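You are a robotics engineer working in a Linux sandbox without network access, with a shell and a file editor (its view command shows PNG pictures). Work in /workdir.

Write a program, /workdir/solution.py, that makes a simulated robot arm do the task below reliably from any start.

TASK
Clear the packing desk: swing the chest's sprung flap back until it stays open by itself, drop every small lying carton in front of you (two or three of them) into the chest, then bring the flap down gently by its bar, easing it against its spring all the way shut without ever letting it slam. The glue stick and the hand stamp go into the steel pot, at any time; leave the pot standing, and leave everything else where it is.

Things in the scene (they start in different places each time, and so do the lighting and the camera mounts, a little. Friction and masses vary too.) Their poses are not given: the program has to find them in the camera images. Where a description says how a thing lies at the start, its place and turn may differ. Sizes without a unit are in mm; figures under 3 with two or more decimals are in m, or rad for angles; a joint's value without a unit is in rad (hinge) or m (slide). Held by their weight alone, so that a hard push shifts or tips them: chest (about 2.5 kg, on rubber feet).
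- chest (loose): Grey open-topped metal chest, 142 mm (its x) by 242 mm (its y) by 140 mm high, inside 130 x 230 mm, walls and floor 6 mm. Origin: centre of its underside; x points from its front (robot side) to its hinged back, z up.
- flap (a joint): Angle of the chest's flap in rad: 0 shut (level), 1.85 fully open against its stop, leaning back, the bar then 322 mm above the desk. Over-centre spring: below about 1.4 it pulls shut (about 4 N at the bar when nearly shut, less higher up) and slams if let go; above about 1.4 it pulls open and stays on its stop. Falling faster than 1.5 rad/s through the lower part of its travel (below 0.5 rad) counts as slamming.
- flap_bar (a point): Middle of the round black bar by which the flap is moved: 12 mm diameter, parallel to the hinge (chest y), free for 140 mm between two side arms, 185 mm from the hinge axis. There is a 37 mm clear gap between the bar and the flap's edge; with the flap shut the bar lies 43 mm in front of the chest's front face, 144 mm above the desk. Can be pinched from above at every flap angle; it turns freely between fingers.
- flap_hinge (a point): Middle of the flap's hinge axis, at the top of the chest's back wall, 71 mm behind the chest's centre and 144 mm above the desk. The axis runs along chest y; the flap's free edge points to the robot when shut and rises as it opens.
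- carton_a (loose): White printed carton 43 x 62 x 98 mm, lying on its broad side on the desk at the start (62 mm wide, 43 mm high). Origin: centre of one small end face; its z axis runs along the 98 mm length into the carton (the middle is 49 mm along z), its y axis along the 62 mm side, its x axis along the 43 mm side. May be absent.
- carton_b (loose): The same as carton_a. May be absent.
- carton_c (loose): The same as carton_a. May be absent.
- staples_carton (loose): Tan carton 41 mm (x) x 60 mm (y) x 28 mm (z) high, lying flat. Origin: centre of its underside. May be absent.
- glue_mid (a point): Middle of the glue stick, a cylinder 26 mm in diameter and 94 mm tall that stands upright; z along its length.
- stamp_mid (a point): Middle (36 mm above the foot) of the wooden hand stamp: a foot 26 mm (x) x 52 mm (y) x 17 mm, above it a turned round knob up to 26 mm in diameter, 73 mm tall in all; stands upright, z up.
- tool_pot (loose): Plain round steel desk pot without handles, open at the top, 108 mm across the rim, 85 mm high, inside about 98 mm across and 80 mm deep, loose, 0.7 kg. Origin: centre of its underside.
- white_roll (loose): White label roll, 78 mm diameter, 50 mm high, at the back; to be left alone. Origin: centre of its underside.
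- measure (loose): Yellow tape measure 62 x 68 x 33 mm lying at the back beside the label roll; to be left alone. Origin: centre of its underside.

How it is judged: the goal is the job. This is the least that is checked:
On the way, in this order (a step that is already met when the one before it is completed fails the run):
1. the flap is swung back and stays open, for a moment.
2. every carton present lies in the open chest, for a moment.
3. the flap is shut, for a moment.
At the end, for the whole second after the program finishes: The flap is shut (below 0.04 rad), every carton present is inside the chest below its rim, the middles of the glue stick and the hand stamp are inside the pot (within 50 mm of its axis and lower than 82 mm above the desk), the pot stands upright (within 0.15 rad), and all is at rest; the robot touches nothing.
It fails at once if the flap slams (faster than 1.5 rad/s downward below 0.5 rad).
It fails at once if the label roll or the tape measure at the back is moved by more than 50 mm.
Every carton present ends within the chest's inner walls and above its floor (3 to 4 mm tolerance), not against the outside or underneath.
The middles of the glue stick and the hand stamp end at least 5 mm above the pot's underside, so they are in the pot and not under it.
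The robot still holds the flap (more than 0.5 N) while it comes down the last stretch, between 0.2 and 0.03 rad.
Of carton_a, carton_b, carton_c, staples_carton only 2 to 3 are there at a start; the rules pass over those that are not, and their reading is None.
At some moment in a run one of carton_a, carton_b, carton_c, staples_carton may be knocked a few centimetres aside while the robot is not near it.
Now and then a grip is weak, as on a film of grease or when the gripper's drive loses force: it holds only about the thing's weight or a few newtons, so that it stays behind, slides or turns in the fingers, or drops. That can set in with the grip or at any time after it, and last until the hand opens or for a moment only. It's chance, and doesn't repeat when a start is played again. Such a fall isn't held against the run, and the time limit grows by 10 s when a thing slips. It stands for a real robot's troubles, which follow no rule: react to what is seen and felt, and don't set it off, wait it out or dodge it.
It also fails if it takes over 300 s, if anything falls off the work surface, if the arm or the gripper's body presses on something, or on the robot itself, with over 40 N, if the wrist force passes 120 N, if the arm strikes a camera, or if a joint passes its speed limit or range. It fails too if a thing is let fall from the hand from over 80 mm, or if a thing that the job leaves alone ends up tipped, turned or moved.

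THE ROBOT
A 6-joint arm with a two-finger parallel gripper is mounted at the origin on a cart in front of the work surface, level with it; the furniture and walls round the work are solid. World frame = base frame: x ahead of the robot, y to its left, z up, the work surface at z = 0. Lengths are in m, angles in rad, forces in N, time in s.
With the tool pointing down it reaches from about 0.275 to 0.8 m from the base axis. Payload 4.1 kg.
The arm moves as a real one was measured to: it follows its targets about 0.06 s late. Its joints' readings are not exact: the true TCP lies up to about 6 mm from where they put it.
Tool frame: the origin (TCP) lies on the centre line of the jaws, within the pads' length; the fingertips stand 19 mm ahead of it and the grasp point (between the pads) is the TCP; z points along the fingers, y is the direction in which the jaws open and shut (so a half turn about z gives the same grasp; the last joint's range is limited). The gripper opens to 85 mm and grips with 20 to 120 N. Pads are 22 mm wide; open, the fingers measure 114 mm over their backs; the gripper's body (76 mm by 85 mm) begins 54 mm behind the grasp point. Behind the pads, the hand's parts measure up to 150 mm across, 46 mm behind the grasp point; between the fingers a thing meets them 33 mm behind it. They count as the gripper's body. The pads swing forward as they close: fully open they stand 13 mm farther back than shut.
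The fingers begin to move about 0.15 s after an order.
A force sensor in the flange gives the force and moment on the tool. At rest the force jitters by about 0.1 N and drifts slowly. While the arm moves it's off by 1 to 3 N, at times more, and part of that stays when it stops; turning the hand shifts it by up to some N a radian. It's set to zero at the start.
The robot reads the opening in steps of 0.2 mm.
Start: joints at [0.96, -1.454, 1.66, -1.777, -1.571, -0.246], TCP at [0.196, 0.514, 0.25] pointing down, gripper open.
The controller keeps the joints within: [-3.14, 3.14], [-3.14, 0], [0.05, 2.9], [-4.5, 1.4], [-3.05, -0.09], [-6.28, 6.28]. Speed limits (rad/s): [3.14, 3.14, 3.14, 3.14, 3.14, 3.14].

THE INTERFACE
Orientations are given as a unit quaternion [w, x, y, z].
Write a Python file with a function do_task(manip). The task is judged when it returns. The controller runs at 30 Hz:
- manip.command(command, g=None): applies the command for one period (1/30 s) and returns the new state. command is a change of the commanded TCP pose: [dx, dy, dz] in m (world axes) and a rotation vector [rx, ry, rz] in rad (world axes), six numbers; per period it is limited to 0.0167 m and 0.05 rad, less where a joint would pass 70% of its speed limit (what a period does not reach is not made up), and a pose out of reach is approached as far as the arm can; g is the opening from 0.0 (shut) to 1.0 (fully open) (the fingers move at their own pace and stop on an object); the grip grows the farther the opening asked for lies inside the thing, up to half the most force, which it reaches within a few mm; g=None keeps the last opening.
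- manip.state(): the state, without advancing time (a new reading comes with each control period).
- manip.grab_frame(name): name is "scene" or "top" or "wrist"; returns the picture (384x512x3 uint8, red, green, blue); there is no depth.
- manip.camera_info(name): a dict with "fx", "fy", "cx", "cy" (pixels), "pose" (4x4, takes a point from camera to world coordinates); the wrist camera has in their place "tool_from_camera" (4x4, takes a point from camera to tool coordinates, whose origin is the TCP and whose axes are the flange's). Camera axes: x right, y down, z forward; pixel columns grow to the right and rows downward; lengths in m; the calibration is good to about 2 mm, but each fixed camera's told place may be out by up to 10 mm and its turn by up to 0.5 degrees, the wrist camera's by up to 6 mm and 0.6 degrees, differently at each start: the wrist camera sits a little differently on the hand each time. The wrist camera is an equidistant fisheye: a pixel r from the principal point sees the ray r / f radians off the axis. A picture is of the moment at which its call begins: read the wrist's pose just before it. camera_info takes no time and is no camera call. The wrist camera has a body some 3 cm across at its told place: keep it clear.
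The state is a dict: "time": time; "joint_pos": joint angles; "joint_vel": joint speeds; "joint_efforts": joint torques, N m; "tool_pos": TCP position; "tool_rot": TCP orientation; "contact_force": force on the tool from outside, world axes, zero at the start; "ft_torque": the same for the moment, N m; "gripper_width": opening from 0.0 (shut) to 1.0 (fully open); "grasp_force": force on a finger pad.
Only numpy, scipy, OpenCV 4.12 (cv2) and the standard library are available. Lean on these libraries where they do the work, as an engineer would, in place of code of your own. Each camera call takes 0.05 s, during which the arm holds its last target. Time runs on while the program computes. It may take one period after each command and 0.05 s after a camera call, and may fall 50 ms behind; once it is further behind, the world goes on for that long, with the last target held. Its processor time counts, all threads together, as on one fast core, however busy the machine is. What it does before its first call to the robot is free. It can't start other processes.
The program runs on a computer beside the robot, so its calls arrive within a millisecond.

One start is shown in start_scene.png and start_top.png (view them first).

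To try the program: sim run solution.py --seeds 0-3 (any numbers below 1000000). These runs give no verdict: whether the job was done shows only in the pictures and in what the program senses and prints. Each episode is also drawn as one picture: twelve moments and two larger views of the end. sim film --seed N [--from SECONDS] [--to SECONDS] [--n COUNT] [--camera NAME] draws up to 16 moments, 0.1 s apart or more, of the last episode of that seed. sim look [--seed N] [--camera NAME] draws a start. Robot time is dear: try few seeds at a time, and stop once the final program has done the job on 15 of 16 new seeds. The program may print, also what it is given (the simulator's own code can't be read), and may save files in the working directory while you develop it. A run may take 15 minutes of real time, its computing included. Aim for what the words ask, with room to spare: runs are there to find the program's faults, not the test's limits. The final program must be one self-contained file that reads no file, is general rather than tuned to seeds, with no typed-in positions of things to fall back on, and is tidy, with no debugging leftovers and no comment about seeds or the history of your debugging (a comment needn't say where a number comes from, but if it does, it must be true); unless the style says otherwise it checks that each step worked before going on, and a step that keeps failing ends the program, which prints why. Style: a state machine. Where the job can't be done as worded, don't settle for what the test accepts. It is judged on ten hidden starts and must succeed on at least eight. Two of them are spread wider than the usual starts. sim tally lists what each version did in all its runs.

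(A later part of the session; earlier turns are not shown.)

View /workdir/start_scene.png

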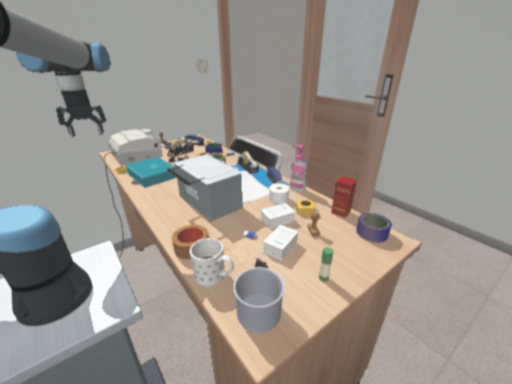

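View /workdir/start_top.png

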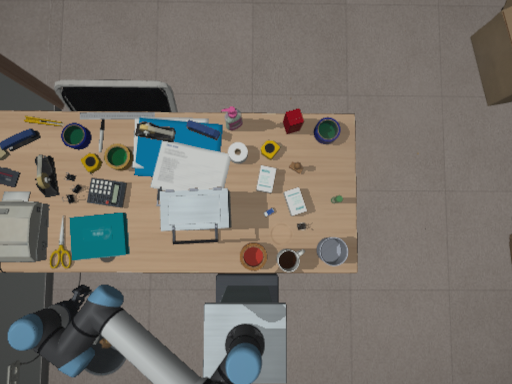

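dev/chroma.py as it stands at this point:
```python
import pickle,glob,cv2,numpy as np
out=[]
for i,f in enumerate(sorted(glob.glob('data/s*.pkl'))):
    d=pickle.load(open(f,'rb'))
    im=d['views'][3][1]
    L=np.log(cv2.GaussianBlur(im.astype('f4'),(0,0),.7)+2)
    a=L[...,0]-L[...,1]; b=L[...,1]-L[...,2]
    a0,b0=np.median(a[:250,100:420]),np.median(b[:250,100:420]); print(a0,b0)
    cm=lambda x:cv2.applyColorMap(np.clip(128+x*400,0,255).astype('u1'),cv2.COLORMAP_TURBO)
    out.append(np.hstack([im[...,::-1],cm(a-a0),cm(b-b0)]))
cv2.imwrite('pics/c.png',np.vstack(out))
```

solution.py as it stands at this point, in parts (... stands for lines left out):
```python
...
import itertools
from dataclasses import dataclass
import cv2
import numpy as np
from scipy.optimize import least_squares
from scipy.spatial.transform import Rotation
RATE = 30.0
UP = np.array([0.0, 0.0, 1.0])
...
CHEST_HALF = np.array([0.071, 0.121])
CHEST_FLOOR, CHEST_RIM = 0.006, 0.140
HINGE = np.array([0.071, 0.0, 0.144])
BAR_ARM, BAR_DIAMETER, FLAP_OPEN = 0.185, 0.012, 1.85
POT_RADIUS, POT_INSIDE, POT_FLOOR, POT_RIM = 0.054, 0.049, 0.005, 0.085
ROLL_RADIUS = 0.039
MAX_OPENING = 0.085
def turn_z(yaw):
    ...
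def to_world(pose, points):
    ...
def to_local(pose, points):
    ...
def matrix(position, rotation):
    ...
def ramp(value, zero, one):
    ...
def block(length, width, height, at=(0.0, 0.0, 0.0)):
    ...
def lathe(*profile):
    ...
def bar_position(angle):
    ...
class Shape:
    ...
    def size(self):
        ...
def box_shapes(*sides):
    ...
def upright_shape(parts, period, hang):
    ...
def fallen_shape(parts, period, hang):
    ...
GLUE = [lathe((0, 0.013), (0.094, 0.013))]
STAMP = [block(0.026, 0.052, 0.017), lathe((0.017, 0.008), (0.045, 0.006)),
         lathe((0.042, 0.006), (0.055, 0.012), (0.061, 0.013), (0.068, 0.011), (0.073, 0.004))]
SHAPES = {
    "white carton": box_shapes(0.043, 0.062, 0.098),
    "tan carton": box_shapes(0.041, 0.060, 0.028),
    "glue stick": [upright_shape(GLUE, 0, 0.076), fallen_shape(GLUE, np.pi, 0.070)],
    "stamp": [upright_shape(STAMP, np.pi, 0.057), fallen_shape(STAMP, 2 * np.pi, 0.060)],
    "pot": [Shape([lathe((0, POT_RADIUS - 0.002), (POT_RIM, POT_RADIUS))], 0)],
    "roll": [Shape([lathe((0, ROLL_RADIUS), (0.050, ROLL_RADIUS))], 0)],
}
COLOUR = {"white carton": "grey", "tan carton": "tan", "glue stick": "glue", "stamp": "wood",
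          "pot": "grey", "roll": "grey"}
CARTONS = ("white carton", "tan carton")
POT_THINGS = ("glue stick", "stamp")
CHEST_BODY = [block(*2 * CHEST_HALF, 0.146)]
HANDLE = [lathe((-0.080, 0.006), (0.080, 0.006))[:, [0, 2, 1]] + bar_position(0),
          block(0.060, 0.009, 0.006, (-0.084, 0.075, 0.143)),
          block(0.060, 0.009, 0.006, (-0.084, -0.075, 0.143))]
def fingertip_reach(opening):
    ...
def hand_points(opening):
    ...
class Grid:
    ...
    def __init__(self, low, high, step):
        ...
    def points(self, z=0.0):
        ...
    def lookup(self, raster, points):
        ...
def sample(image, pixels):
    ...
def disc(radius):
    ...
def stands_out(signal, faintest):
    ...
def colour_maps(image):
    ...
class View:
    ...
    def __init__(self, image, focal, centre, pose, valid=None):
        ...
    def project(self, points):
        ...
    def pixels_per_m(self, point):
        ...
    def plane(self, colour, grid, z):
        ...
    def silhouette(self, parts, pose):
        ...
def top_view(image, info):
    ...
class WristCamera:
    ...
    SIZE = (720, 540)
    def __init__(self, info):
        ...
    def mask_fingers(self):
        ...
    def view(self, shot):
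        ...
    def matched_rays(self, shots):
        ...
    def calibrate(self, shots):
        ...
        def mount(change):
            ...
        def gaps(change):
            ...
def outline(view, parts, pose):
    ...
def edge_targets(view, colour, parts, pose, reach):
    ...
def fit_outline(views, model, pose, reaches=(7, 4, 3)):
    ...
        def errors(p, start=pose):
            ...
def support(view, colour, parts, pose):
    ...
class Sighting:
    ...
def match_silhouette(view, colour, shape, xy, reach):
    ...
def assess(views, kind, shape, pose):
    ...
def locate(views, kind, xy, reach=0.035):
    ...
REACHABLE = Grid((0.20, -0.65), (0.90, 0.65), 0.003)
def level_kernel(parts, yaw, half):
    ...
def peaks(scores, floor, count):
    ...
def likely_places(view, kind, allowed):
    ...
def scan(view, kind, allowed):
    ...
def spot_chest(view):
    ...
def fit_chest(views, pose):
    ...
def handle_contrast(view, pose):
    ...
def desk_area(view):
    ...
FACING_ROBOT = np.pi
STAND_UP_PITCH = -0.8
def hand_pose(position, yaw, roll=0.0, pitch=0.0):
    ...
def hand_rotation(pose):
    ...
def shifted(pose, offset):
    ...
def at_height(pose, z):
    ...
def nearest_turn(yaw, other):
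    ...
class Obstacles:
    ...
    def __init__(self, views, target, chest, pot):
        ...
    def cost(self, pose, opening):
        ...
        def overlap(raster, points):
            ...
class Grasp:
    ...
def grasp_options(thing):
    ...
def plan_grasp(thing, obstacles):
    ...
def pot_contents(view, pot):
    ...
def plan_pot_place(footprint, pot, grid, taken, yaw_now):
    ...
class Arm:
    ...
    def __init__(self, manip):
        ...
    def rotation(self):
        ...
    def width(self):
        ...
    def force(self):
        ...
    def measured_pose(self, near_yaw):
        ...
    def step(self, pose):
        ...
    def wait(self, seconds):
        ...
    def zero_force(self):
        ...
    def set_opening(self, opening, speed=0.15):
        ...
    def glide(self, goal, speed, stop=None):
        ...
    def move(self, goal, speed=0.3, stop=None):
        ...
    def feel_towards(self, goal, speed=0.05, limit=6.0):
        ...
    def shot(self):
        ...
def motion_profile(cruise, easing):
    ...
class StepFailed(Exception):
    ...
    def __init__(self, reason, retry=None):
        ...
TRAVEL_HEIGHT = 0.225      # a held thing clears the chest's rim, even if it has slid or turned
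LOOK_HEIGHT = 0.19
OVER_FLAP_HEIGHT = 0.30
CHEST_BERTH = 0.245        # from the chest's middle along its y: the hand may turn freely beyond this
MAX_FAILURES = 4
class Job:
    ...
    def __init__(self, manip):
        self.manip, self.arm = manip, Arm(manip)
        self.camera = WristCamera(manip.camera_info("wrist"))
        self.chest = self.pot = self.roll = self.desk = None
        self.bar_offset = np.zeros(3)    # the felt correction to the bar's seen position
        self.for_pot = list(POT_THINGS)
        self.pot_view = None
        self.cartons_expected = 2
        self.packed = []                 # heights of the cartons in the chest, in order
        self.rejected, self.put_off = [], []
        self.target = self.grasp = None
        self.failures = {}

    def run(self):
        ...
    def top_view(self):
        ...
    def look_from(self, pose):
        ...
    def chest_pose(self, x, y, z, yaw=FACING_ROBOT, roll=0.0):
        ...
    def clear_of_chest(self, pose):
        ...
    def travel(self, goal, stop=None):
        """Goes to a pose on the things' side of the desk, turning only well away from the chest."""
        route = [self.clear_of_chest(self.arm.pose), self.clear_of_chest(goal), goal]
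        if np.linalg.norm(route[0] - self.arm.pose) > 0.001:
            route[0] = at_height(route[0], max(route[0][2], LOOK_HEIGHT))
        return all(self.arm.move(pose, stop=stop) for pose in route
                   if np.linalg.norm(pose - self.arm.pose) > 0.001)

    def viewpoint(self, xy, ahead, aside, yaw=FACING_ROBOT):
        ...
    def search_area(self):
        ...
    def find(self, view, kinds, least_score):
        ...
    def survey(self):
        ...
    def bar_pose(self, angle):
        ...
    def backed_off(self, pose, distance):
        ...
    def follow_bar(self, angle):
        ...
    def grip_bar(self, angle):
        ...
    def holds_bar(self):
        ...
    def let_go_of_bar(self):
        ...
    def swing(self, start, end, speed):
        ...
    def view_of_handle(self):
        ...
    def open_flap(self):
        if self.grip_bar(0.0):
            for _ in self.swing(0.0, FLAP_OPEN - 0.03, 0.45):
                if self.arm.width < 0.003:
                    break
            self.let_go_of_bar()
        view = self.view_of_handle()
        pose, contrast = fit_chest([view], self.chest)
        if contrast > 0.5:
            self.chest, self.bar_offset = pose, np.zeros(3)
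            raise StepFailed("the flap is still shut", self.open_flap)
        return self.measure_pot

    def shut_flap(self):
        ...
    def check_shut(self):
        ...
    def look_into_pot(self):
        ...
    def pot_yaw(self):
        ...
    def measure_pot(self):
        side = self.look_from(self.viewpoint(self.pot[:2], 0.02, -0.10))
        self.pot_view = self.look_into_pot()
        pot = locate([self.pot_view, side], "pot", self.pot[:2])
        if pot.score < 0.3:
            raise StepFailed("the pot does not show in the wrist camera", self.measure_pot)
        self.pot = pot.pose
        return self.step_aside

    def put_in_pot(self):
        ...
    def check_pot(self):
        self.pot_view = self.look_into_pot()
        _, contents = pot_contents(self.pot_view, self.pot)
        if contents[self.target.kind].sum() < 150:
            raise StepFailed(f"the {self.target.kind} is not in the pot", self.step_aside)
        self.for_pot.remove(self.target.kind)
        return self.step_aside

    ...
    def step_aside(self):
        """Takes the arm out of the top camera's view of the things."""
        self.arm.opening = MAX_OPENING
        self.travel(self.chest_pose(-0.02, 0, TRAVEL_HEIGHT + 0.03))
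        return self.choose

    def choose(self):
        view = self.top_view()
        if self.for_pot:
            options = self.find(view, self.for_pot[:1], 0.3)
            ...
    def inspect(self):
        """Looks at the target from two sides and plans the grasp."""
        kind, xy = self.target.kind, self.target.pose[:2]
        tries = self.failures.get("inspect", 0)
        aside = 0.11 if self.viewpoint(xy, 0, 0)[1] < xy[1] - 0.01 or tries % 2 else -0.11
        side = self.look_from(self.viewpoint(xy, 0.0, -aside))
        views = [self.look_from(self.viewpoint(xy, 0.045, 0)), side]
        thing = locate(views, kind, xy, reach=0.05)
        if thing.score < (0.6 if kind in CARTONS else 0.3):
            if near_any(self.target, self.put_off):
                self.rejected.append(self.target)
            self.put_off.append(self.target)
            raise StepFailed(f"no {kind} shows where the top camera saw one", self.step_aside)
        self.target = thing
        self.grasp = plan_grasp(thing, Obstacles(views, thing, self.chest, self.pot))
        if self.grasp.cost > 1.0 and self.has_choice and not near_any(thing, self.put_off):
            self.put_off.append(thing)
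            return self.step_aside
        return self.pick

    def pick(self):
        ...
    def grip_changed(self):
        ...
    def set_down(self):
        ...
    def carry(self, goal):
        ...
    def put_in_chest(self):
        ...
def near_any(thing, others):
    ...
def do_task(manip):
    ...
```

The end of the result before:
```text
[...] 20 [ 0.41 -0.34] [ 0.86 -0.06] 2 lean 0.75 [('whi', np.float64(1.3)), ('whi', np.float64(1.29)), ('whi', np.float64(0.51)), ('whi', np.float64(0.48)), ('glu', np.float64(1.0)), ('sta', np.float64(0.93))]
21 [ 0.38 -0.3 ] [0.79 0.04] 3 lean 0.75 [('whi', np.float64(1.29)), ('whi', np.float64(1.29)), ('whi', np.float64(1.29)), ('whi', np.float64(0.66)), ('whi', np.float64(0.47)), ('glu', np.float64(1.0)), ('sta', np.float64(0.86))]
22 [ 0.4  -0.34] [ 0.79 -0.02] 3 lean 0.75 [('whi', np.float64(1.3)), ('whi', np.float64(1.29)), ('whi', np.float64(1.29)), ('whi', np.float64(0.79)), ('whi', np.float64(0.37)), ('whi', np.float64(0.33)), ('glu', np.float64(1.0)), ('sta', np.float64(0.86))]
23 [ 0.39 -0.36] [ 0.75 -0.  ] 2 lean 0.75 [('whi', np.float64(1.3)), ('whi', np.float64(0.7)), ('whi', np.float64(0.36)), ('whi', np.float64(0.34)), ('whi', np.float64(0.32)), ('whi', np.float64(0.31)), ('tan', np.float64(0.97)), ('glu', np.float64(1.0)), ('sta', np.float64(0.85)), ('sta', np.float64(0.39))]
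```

```bash
cd /workdir; python3 - <<'E'
s=open('solution.py').read()
s=s.replace('''        self.pot_view = None
''','''        self.overview = self.pot_view = None
''')
s=s.replace('''            raise StepFailed("the flap is still shut", self.open_flap)
''','''            raise StepFailed("the flap is still shut", self.open_flap)
        self.overview = self.top_view()
''')
s=s.replace('''        self.pot = pot.pose
        return self.step_aside''','''        self.pot = pot.pose
        return self.choose''')
s=s.replace('''        self.for_pot.remove(self.target.kind)
        return self.step_aside''','''        self.for_pot.remove(self.target.kind)
        return self.choose''')
s=s.replace('''TRAVEL_HEIGHT + 0.03))
        return self.choose

    def choose(self):
        view = self.top_view()
''','''TRAVEL_HEIGHT + 0.03))
        self.overview = self.top_view()
        return self.choose

    def choose(self):
        view = self.overview
''')
s=s.replace('''            self.put_off.append(thing)
            return self.step_aside''','''            self.put_off.append(thing)
            return self.choose''')
s=s.replace('''        route = [self.clear_of_chest(self.arm.pose), self.clear_of_chest(goal), goal]
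''','''        route = [self.clear_of_chest(self.arm.pose), self.clear_of_chest(goal), goal]
        if np.linalg.norm((goal - self.arm.pose)[:2]) < 0.08 and abs(goal[3] - self.arm.pose[3]) < 0.01:
            return self.arm.move(goal, stop=stop)
''')
open('solution.py','w').write(s)
E
sim run dev/wrap.py --seeds 0
```

```text
seed 0: ran (141.38 s, 5.22 s of it while the program computed)
  peaks (forces smoothed over 0.04 s; joint_speed as a share of its limit): {'wrist_N': 15.44, 'joint_speed': 0.6}
  printed:
       cal 480
       fit_chest [ 0.4537  0.2881  0.0021 -0.1393] 0.97
    0.0 survey [ 0.4537  0.2881  0.0021 -0.1393] pot [ 0.4098 -0.3269 -0.0003  0.1761] roll [0.7824 0.0245 0.0003 0.0098] n 3
       fit_chest [ 0.4572  0.3131 -0.009  -0.1398] 0.24
    10.7 open_flap [-0.0026  0.      0.005 ]
    23.6 measure_pot [ 0.4091 -0.3227  0.0037  0.0759]
    28.6 inspect glue stick [ 0.6461 -0.197   0.0018 -0.0365] sc 0.98 g [ 0.6461 -0.197   0.0769  3.1051  0.      0.    ] o 0.049 cost 0.01
    31.6 pick w 0.0261
    37.4 put_in_pot 
    43.5 check_pot 
    44.6 inspect stamp [ 0.5115 -0.384   0.0026  1.1594] sc 0.83 g [ 0.5115 -0.384   0.0583  1.683   0.      0.    ] o 0.049 cost 0.20
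    46.8 pick w 0.0229
    53.7 put_in_pot 
    60.4 check_pot 
    61.9 inspect white carton [ 0.5722 -0.237   0.0035  1.7682] sc 1.29 g [ 0.5722 -0.237   0.0307  1.7682  0.      0.    ] o 0.085 cost 0.04
    64.7 pick w 0.0605
    71.6 put_in_chest 
    81.4 inspect white carton [ 0.6381 -0.0844  0.0036  2.6144] sc 1.29 g [ 0.6381 -0.0844  0.0308  2.6144  0.      0.    ] o 0.085 cost 0.02
    85.8 pick w 0.0605
    92.0 put_in_chest 
    101.0 inspect tan carton [ 0.5076 -0.1034  0.0011  2.7175] sc 0.95 g [ 0.5076 -0.1034  0.0255  2.7175  0.      0.    ] o 0.064 cost 0.02
    105.0 pick w 0.0385
    111.0 put_in_chest 
    119.7 shut_flap [-0.0094  0.001   0.0112]
       fit_chest [ 0.454   0.2877  0.0025 -0.1423] 0.97
    137.5 check_shut 
    Done: 3 cartons in the shut chest, glue stick and stamp in the pot.
    /workdir/data/r29727960.pkl
seed 0 drawn, picture: /workdir/pics/film_29_0.png
1 run
```

View /workdir/pics/film_29_0.png

```bash
cd /workdir; cat > dev/show.py <<'E'
import pickle,sys,cv2,numpy as np
np.set_printoptions(precision=1,suppress=True,linewidth=170)
d=pickle.load(open(sys.argv[1],'rb'))
if sys.argv[2]=='f':
    ims=[]
    for n,s,st,im in d['frames']:
        if len(sys.argv)>3 and s not in sys.argv[3].split(','):continue
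        im=im[...,::-1].copy()
        if n=='top':im=cv2.resize(im[95:287,130:386],(512,384))
        cv2.putText(im,f"{s} {st['time']:.0f}",(5,20),0,.7,(0,255,255),2);ims.append(cv2.resize(im,(384,288),interpolation=cv2.INTER_AREA))
    while len(ims)%5:ims.append(ims[0]*0)
    cv2.imwrite('pics/c.png',np.vstack([np.hstack(ims[i:i+5]) for i in range(0,len(ims),5)]))
else:
    t0,t1,k=map(float,sys.argv[2:5])
    for n,g,st,off,z in [l for l in d['log'] if t0<=l[2]['time']<=t1][::int(k)]:
        print(f"{st['time']:.2f} {n[:9]} g{g*85:.1f} w{st['gripper_width']*85:.1f} gf{st['grasp_force']:.0f}",st['tool_pos']*1e3,'F',st['contact_force']-z,'off',off*1e3)
E
python3 dev/show.py data/r29727960.pkl f;python3 dev/show.py data/r29727960.pkl 12.5 22 6;python3 dev/show.py data/r29727960.pkl 123 137 6; sim tally
```

View /workdir/pics/c.png

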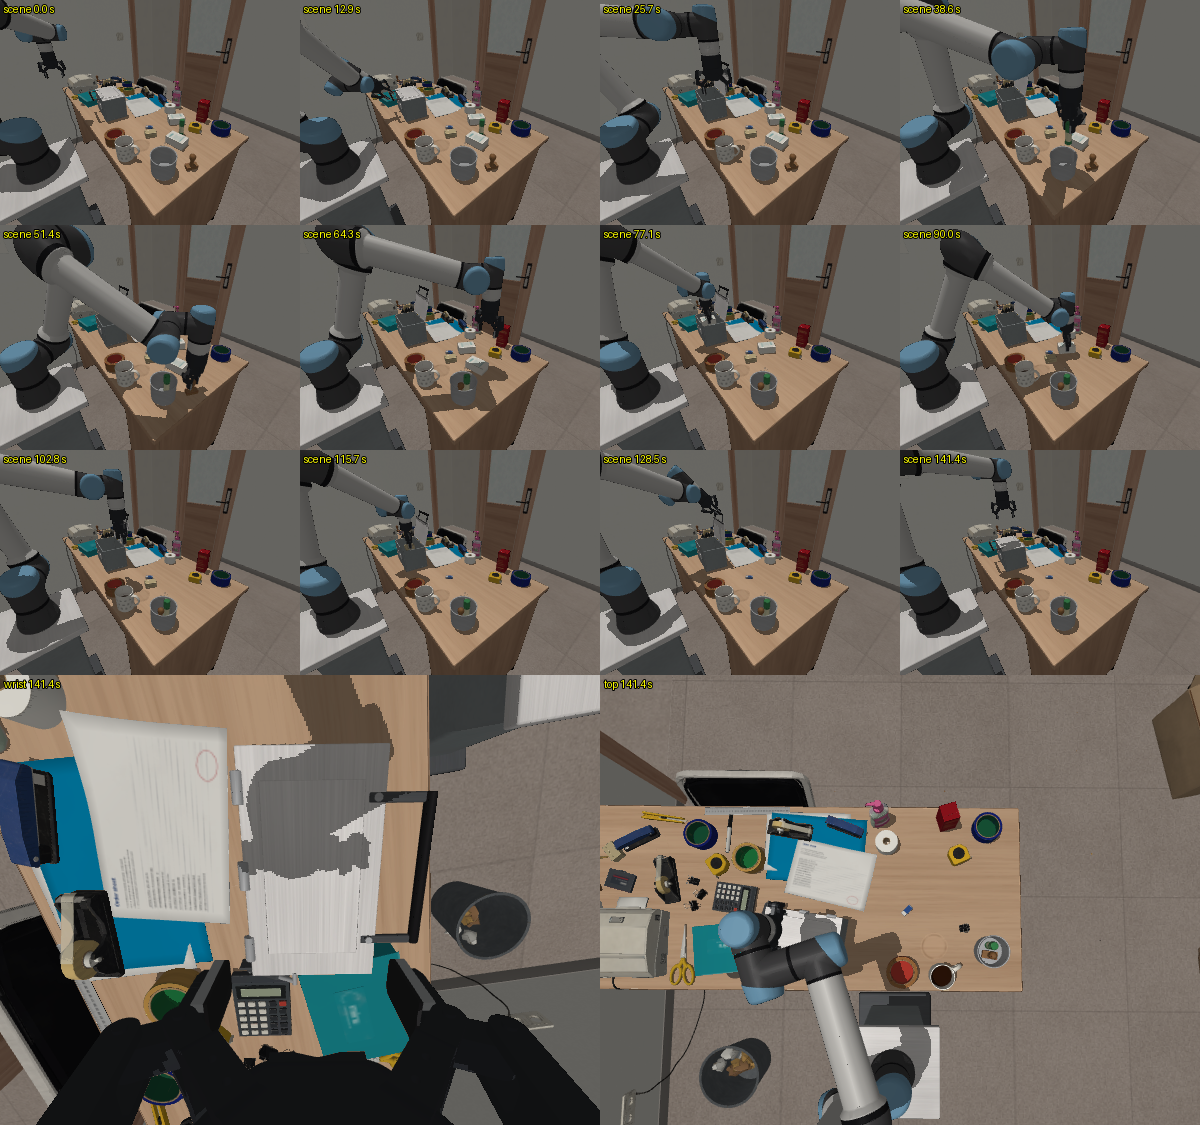

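```text
12.51 open_flap g34.0 w34.1 gf0 [319.7 306.9 167.9] F [-0.4  0.6 -0. ] off [0. 0. 0.]
12.71 open_flap g34.0 w34.1 gf0 [326.2 306.  160.9] F [-0.5 -0.4  0.4] off [0. 0. 0.]
12.91 open_flap g34.0 w34.1 gf0 [332.7 305.1 153.8] F [-0.6 -0.4 -0. ] off [0. 0. 0.]
13.11 open_flap g34.0 w34.1 gf0 [339.1 304.2 146.9] F [-0.2  0.2 -0.2] off [0. 0. 0.]
13.31 open_flap g34.0 w34.1 gf0 [340.8 303.9 145. ] F [-0.5 -0.3  0.1] off [0. 0. 0.]
13.51 open_flap g30.0 w34.1 gf0 [340.8 303.9 145.1] F [ 0.2 -0.1  0.1] off [0. 0. 0.]
13.71 open_flap g20.5 w25.0 gf0 [340.8 303.9 145.1] F [ 0.2 -0.1  0.2] off [0. 0. 0.]
13.91 open_flap g17.4 w19.6 gf0 [340.8 303.9 145.1] F [ 0.1 -0.1  0.3] off [0. 0. 0.]
14.11 open_flap g14.3 w16.5 gf0 [340.8 303.9 145. ] F [ 0.1 -0.   0.1] off [0. 0. 0.]
14.31 open_flap g11.2 w13.5 gf1 [340.8 303.9 145.2] F [ 2.4 -0.4  1.7] off [0. 0. 0.]
14.51 open_flap g8.1 w10.9 gf28 [341.4 303.9 145.6] F [-1.8 -1.8  7.1] off [ 0.3 -0.   0. ]
14.71 open_flap g5.0 w9.9 gf58 [341.3 303.9 145.7] F [-0.4 -1.4  6.3] off [ 0.2 -0.1  0. ]
14.91 open_flap g0.0 w9.9 gf58 [341.3 303.9 145.7] F [-0.7 -1.2  6.4] off [ 0.2 -0.1  0. ]
15.11 open_flap g0.0 w9.9 gf58 [341.3 303.9 145.7] F [-0.4 -1.3  6.1] off [ 0.2 -0.1  0. ]
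15.31 open_flap g0.0 w9.9 gf58 [341.2 303.8 146.1] F [ 8.2  1.  -4.8] off [ 0.4 -0.1  0. ]
15.51 open_flap g0.0 w9.9 gf59 [341.5 303.8 153. ] F [ 0.9  1.1 -6. ] off [ 0.8 -0.1  0. ]
15.71 open_flap g0.0 w9.9 gf59 [342.6 303.7 167.6] F [-0.4  1.  -6.9] off [ 0.8 -0.1  0. ]
15.91 open_flap g0.0 w9.9 gf58 [345.  303.3 183.9] F [-6.   1.3 -6.3] off [ 0.5 -0.1  0. ]
16.11 open_flap g0.0 w9.9 gf58 [348.9 302.8 199.9] F [-5.5  0.4 -4.4] off [ 0.1 -0.1  0. ]
16.31 open_flap g0.0 w9.7 gf58 [354.3 302.  215.5] F [-6.8 -0.2 -5. ] off [-0.2 -0.1  0. ]
16.51 open_flap g0.0 w9.7 gf59 [361.  301.  230.6] F [-6.6  0.9 -3.7] off [-0.5 -0.1  0.1]
16.71 open_flap g0.0 w9.7 gf59 [369.1 299.9 245. ] F [-7.1  1.1 -2.8] off [-0.8 -0.1  0.2]
16.91 open_flap g0.0 w9.7 gf59 [378.3 298.6 258.7] F [-10.8  -0.1  -0.3] off [-1.1 -0.1  0.3]
17.11 open_flap g0.0 w9.7 gf59 [388.7 297.1 271.7] F [-7.5  0.6 -0.2] off [-1.4 -0.1  0.6]
17.31 open_flap g0.0 w9.7 gf59 [400.3 295.4 283.6] F [-8.4  0.4  0.4] off [-1.6 -0.1  0.8]
17.51 open_flap g0.0 w9.7 gf59 [412.8 293.7 294.5] F [-10.8   0.7   1.7] off [-1.8 -0.1  1.1]
17.71 open_flap g0.0 w9.6 gf59 [426.3 291.8 304.5] F [-8.9  0.6  3.2] off [-2.  -0.1  1.6]
17.91 open_flap g0.0 w9.6 gf60 [440.5 289.8 313.4] F [-8.7  1.1  8. ] off [-2.3 -0.1  2.3]
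18.11 open_flap g0.0 w9.6 gf61 [455.3 287.7 321.5] F [-5.2  1.2  3.8] off [-2.6 -0.1  3.5]
18.31 open_flap g0.0 w9.6 gf61 [470.6 285.5 326.5] F [-3.3  1.2  0.7] off [-2.6 -0.1  3.8]
18.51 open_flap g0.0 w9.6 gf61 [486.6 283.3 330.7] F [-4.3  1.6  1.9] off [-2.6 -0.1  4. ]
18.71 open_flap g0.0 w9.6 gf60 [502.9 281.  333.6] F [-2.5  1.7  3.2] off [-2.6 -0.1  4.3]
18.91 open_flap g0.0 w9.6 gf60 [519.2 278.7 334.4] F [-2.1  1.2  1.1] off [-2.6 -0.   4.5]
19.11 open_flap g0.0 w9.6 gf59 [535.7 276.4 334.3] F [-1.3  1.3  2.2] off [-2.6 -0.   4.7]
19.31 open_flap g0.0 w9.6 gf59 [551.7 274.2 332.4] F [-2.1  1.4  1.9] off [-2.6 -0.   4.8]
19.51 open_flap g0.0 w9.6 gf58 [563.2 272.5 330.2] F [-0.4  1.6  3.1] off [-2.6 -0.   4.9]
19.71 open_flap g0.0 w9.6 gf59 [566.4 272.1 329.4] F [0.2 1.6 1.9] off [-2.6  0.   5. ]
19.91 open_flap g12.2 w9.6 gf59 [566.5 272.1 329.4] F [0.2 1.2 1.4] off [-2.6  0.   5. ]
20.11 open_flap g16.2 w13.3 gf1 [566.6 271.9 329.4] F [ 2.9 -0.2  0.5] off [-2.6  0.   5. ]
20.31 open_flap g20.1 w17.2 gf0 [566.6 271.9 329.4] F [0.3 0.5 0.1] off [-2.6  0.   5. ]
20.51 open_flap g24.1 w21.3 gf0 [566.5 271.9 329.3] F [0.5 0.3 0.1] off [-2.6  0.   5. ]
20.71 open_flap g28.0 w25.1 gf0 [566.5 271.9 329.3] F [0.5 0.4 0.1] off [-2.6  0.   5. ]
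20.91 open_flap g32.0 w29.2 gf0 [566.5 271.9 329.3] F [0.5 0.3 0.2] off [-2.6  0.   5. ]
21.11 open_flap g32.0 w32.0 gf0 [566.5 271.9 329.3] F [0.4 0.1 0.3] off [-2.6  0.   5. ]
21.31 open_flap g32.0 w32.0 gf0 [566.5 271.9 329.3] F [ 0.3  0.2 -0.1] off [-2.6  0.   5. ]
21.51 open_flap g32.0 w32.0 gf0 [561.9 272.5 334. ] F [ 0.9  0.3 -1.5] off [-2.6  0.   5. ]
21.71 open_flap g32.0 w32.0 gf0 [544.5 275.  353.2] F [ 0.3 -0.2 -0.5] off [-2.6  0.   5. ]
21.91 open_flap g32.0 w32.0 gf0 [528.6 277.3 370.8] F [0.1 0.  1.4] off [-2.6  0.   5. ]
123.03 shut_flap g85.0 w85.0 gf0 [465.6 202.4 367.1] F [ 4.  -5.2  2.1] off [-2.6  0.   5. ]
123.22 shut_flap g85.0 w85.0 gf0 [481.2 233.9 380.7] F [ 4.7 -5.6  0.3] off [-2.6  0.   5. ]
123.42 shut_flap g85.0 w85.0 gf0 [496.1 264.3 393.9] F [ 4.8 -5.1  1.1] off [-2.6  0.   5. ]
123.62 shut_flap g85.0 w85.0 gf0 [503.8 279.7 400.5] F [ 7.  -6.8  1.4] off [-2.6  0.   5. ]
123.83 shut_flap g85.0 w85.0 gf0 [504.3 280.6 401. ] F [ 6.7 -6.1  1.2] off [-2.6  0.   5. ]
124.03 shut_flap g34.0 w79.5 gf0 [506.9 280.4 398.5] F [ 5.7 -5.9  1.9] off [-2.6  0.   5. ]
124.22 shut_flap g34.0 w51.4 gf0 [527.3 277.5 376.3] F [ 6.6 -5.9  0.6] off [-2.6  0.   5. ]
124.42 shut_flap g34.0 w34.1 gf0 [541.  275.4 360.9] F [ 6.8 -5.9  1.1] off [-2.6  0.   5. ]
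124.62 shut_flap g34.0 w34.1 gf0 [541.5 275.4 360.8] F [ 6.4 -6.2  1.5] off [-2.6  0.   5. ]
124.83 shut_flap g34.0 w34.1 gf0 [541.6 275.4 360.6] F [-0.3  0.1 -0.4] off [-2.6  0.   5. ]
125.03 shut_flap g34.0 w34.1 gf0 [546.6 274.8 355.3] F [ 0.4  0.1 -0.4] off [-2.6  0.   5. ]
125.22 shut_flap g34.0 w34.1 gf0 [553.3 273.8 347.9] F [ 0.3  0.7 -0.7] off [-2.6  0.   5. ]
125.42 shut_flap g34.0 w34.1 gf0 [560.1 272.8 340.6] F [-0.2  0.6 -0.6] off [-2.6  0.   5. ]
125.62 shut_flap g34.0 w34.1 gf0 [566.8 271.9 333.3] F [-0.2  0.4 -0.3] off [-2.6  0.   5. ]
125.83 shut_flap g34.0 w34.1 gf0 [571.7 271.2 327.9] F [ 0.5  0.4 -0.7] off [-2.6  0.   5. ]
126.03 shut_flap g34.0 w34.1 gf0 [571.8 271.2 327.9] F [-0.  -0.2 -0.6] off [-2.6  0.   5. ]
126.22 shut_flap g22.0 w34.1 gf0 [571.8 271.2 327.9] F [-0.  -0.1  0. ] off [-2.6  0.   5. ]
126.42 shut_flap g18.9 w21.1 gf0 [571.8 271.2 327.9] F [ 0.3 -0.1  0. ] off [-2.6  0.   5. ]
126.62 shut_flap g15.8 w18.0 gf0 [571.8 271.2 327.9] F [ 0.1 -0.1 -0.1] off [-2.6  0.   5. ]
126.83 shut_flap g12.7 w14.9 gf0 [571.8 271.2 327.9] F [0.1 0.2 0.1] off [-2.6  0.   5. ]
127.03 shut_flap g9.7 w11.8 gf2 [571.8 271.2 327.7] F [-2.4  0.1 -1.6] off [-2.6  0.   5. ]
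127.22 shut_flap g6.6 w9.9 gf53 [571.7 271.2 327.7] F [-3.1 -0.3  0.2] off [-2.6  0.   5. ]
127.42 shut_flap g0.0 w9.6 gf58 [571.7 271.2 327.7] F [-3.3 -0.5  0.2] off [-2.6  0.   5. ]
127.62 shut_flap g0.0 w9.6 gf58 [571.7 271.2 327.7] F [-3.4 -0.3  0.2] off [-2.6  0.   5. ]
127.83 shut_flap g0.0 w9.6 gf58 [571.6 271.3 327.8] F [-2.3 -0.1  0. ] off [-2.6  0.   5. ]
128.03 shut_flap g0.0 w9.6 gf58 [568.8 271.6 328.5] F [ 3.3  1.8 -1.1] off [-2.6  0.   5. ]
128.22 shut_flap g0.0 w9.6 gf58 [558.5 273.1 331. ] F [ 4.2  0.2 -2.3] off [-2.6  0.1  5. ]
128.43 shut_flap g0.0 w9.6 gf58 [544.3 275.  333.6] F [ 5.1  0.4 -1.6] off [-2.6  0.1  5. ]
128.62 shut_flap g0.0 w9.6 gf58 [529.8 277.1 335.1] F [5.2 1.1 0. ] off [-2.6  0.1  5. ]
128.82 shut_flap g0.0 w9.6 gf58 [515.2 279.1 335.5] F [ 3.6 -0.6  4.2] off [-2.6  0.1  5. ]
129.03 shut_flap g0.0 w9.6 gf58 [500.6 281.2 334.8] F [ 3.3 -0.5  4.4] off [-2.6  0.1  5.2]
129.22 shut_flap g0.0 w9.6 gf58 [486.1 283.2 332.9] F [ 4.4 -0.7  4.4] off [-2.6  0.1  5.6]
129.43 shut_flap g0.0 w9.6 gf58 [471.9 285.2 330.1] F [ 1.  -0.2  6.1] off [-2.6  0.1  6. ]
129.62 shut_flap g0.0 w9.6 gf58 [457.9 287.1 326.1] F [ 1.9 -0.4  6. ] off [-2.7  0.1  6.5]
129.82 shut_flap g0.0 w9.4 gf58 [444.2 289.1 321. ] F [-0.2 -1.   7.8] off [-2.9  0.1  7.2]
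130.03 shut_flap g0.0 w9.4 gf58 [430.9 290.9 314.8] F [-0.4 -1.1  5.4] off [-3.1  0.1  7.8]
130.22 shut_flap g0.0 w9.4 gf58 [418.1 292.7 307.6] F [-3.2 -1.   7.7] off [-3.5  0.1  8.4]
130.43 shut_flap g0.0 w9.4 gf58 [405.9 294.4 299.2] F [-3.1 -0.5  6.3] off [-3.8  0.1  8.9]
130.62 shut_flap g0.0 w9.4 gf59 [394.3 296.  290. ] F [-6.5 -0.5  8.4] off [-4.3  0.1  9.4]
130.82 shut_flap g0.0 w9.4 gf58 [383.5 297.5 279.8] F [-2.9  0.8  5.6] off [-4.9  0.1 10. ]
131.03 shut_flap g0.0 w9.4 gf59 [373.5 298.9 268.7] F [-7.5  1.7  6.2] off [-5.4  0.1 10.3]
131.22 shut_flap g0.0 w9.2 gf58 [364.4 300.1 256.9] F [-4.3  1.3  4.4] off [-6.   0.1 10.7]
131.43 shut_flap g0.0 w9.2 gf59 [356.4 301.2 244.3] F [-5.5  2.8  3.1] off [-6.5  0.2 10.9]
131.62 shut_flap g0.0 w9.2 gf59 [349.3 302.3 231. ] F [-4.7  2.7  2.3] off [-7.1  0.3 11.1]
131.82 shut_flap g0.0 w9.2 gf58 [343.5 303.1 217.3] F [-2.7  2.1  1.7] off [-7.5  0.4 11.1]
132.03 shut_flap g0.0 w9.2 gf59 [338.7 303.8 203. ] F [-7.1  2.2  1.4] off [-7.9  0.5 11.2]
132.22 shut_flap g0.0 w9.1 gf58 [335.2 304.3 188.6] F [-2.6  2.1  0.3] off [-8.4  0.6 11.2]
132.43 shut_flap g0.0 w9.1 gf58 [333.2 304.6 177. ] F [-1.7  2.4 -0.4] off [-8.7  0.7 11.2]
132.62 shut_flap g0.0 w9.1 gf59 [332.6 304.8 172.8] F [-2.2  1.7 -0.9] off [-8.8  0.9 11.2]
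132.82 shut_flap g0.0 w9.1 gf58 [332.5 304.8 172.7] F [-1.6  1.9 -1.2] off [-8.8  0.9 11.2]
133.03 shut_flap g0.0 w9.1 gf58 [332.5 304.8 172.3] F [-1.7  1.4 -0.8] off [-8.9  0.9 11.2]
133.22 shut_flap g0.0 w9.1 gf58 [332.4 304.8 171. ] F [-1.5  1.5 -0.6] off [-8.9  0.9 11.2]
133.43 shut_flap g0.0 w9.1 gf58 [332.3 304.8 169.2] F [-0.9  1.7 -0.1] off [-8.9  0.9 11.2]
133.62 shut_flap g0.0 w9.1 gf58 [332.2 304.9 167.4] F [-1.7  1.3 -0.3] off [-8.9  0.9 11.2]
133.82 shut_flap g0.0 w9.1 gf58 [332.1 304.9 165.6] F [-1.1  1.5 -0.1] off [-8.9  0.9 11.2]
134.03 shut_flap g0.0 w9.1 gf58 [332.  304.9 163.8] F [-1.2  1.6 -0.1] off [-8.9  0.9 11.2]
134.22 shut_flap g0.0 w9.1 gf58 [331.7 305.  161.7] F [-2.3  1.8 -1.1] off [-9.   0.9 11.2]
134.43 shut_flap g0.0 w9.1 gf58 [331.7 305.  160. ] F [-2.   1.5 -1. ] off [-9.   1.  11.2]
134.62 shut_flap g0.0 w9.1 gf58 [331.7 305.  158.2] F [-1.2  1.4 -1. ] off [-9.   1.  11.2]
134.82 shut_flap g0.0 w9.1 gf60 [331.7 305.  156.6] F [-10.2  -0.6   9.6] off [-9.2  1.  11.2]
135.03 shut_flap g0.0 w9.1 gf60 [331.6 305.  156.5] F [-9.  -1.3 11.7] off [-9.4  1.  11.2]
135.22 shut_flap g11.7 w9.1 gf60 [331.6 305.1 156.5] F [-8.9 -1.4 11.5] off [-9.4  1.  11.2]
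135.43 shut_flap g15.6 w12.8 gf0 [331.5 305.  156. ] F [0.1 0.5 0.5] off [-9.4  1.  11.2]
135.62 shut_flap g19.6 w16.7 gf0 [331.4 304.9 155.6] F [0.1 0.6 0.1] off [-9.4  1.  11.2]
135.82 shut_flap g23.5 w20.6 gf0 [331.4 304.9 155.6] F [ 0.1  0.4 -0. ] off [-9.4  1.  11.2]
136.03 shut_flap g27.4 w24.5 gf0 [331.4 304.9 155.6] F [ 0.2  0.2 -0.1] off [-9.4  1.  11.2]
136.22 shut_flap g31.3 w28.6 gf0 [331.4 304.9 155.6] F [ 0.1  0.5 -0. ] off [-9.4  1.  11.2]
136.43 shut_flap g32.0 w32.0 gf0 [331.4 304.9 155.6] F [0.1 0.4 0. ] off [-9.4  1.  11.2]
136.62 shut_flap g32.0 w32.0 gf0 [331.4 304.9 155.6] F [-0.   0.4  0.1] off [-9.4  1.  11.2]
136.82 shut_flap g32.0 w32.0 gf0 [328.6 305.2 158.4] F [ 1.5  0.2 -0.2] off [-9.4  1.  11.2]
version 1, dev/grab.py: 24 runs, on seeds 0-23; peak wrist force 0 N, highest fall 0 mm, largest shift of a thing to be left alone 0 mm
version 2, dev/survey.py: 4 runs, on seeds 9,11,19,23; peak wrist force 2 N, highest fall 0 mm, largest shift of a thing to be left alone 0 mm
version 3, dev/wrap.py: 1 runs, on seeds 0; peak wrist force 15 N, highest fall 23 mm, largest shift of a thing to be left alone 0 mm
The program as it stands hasn't run.
```

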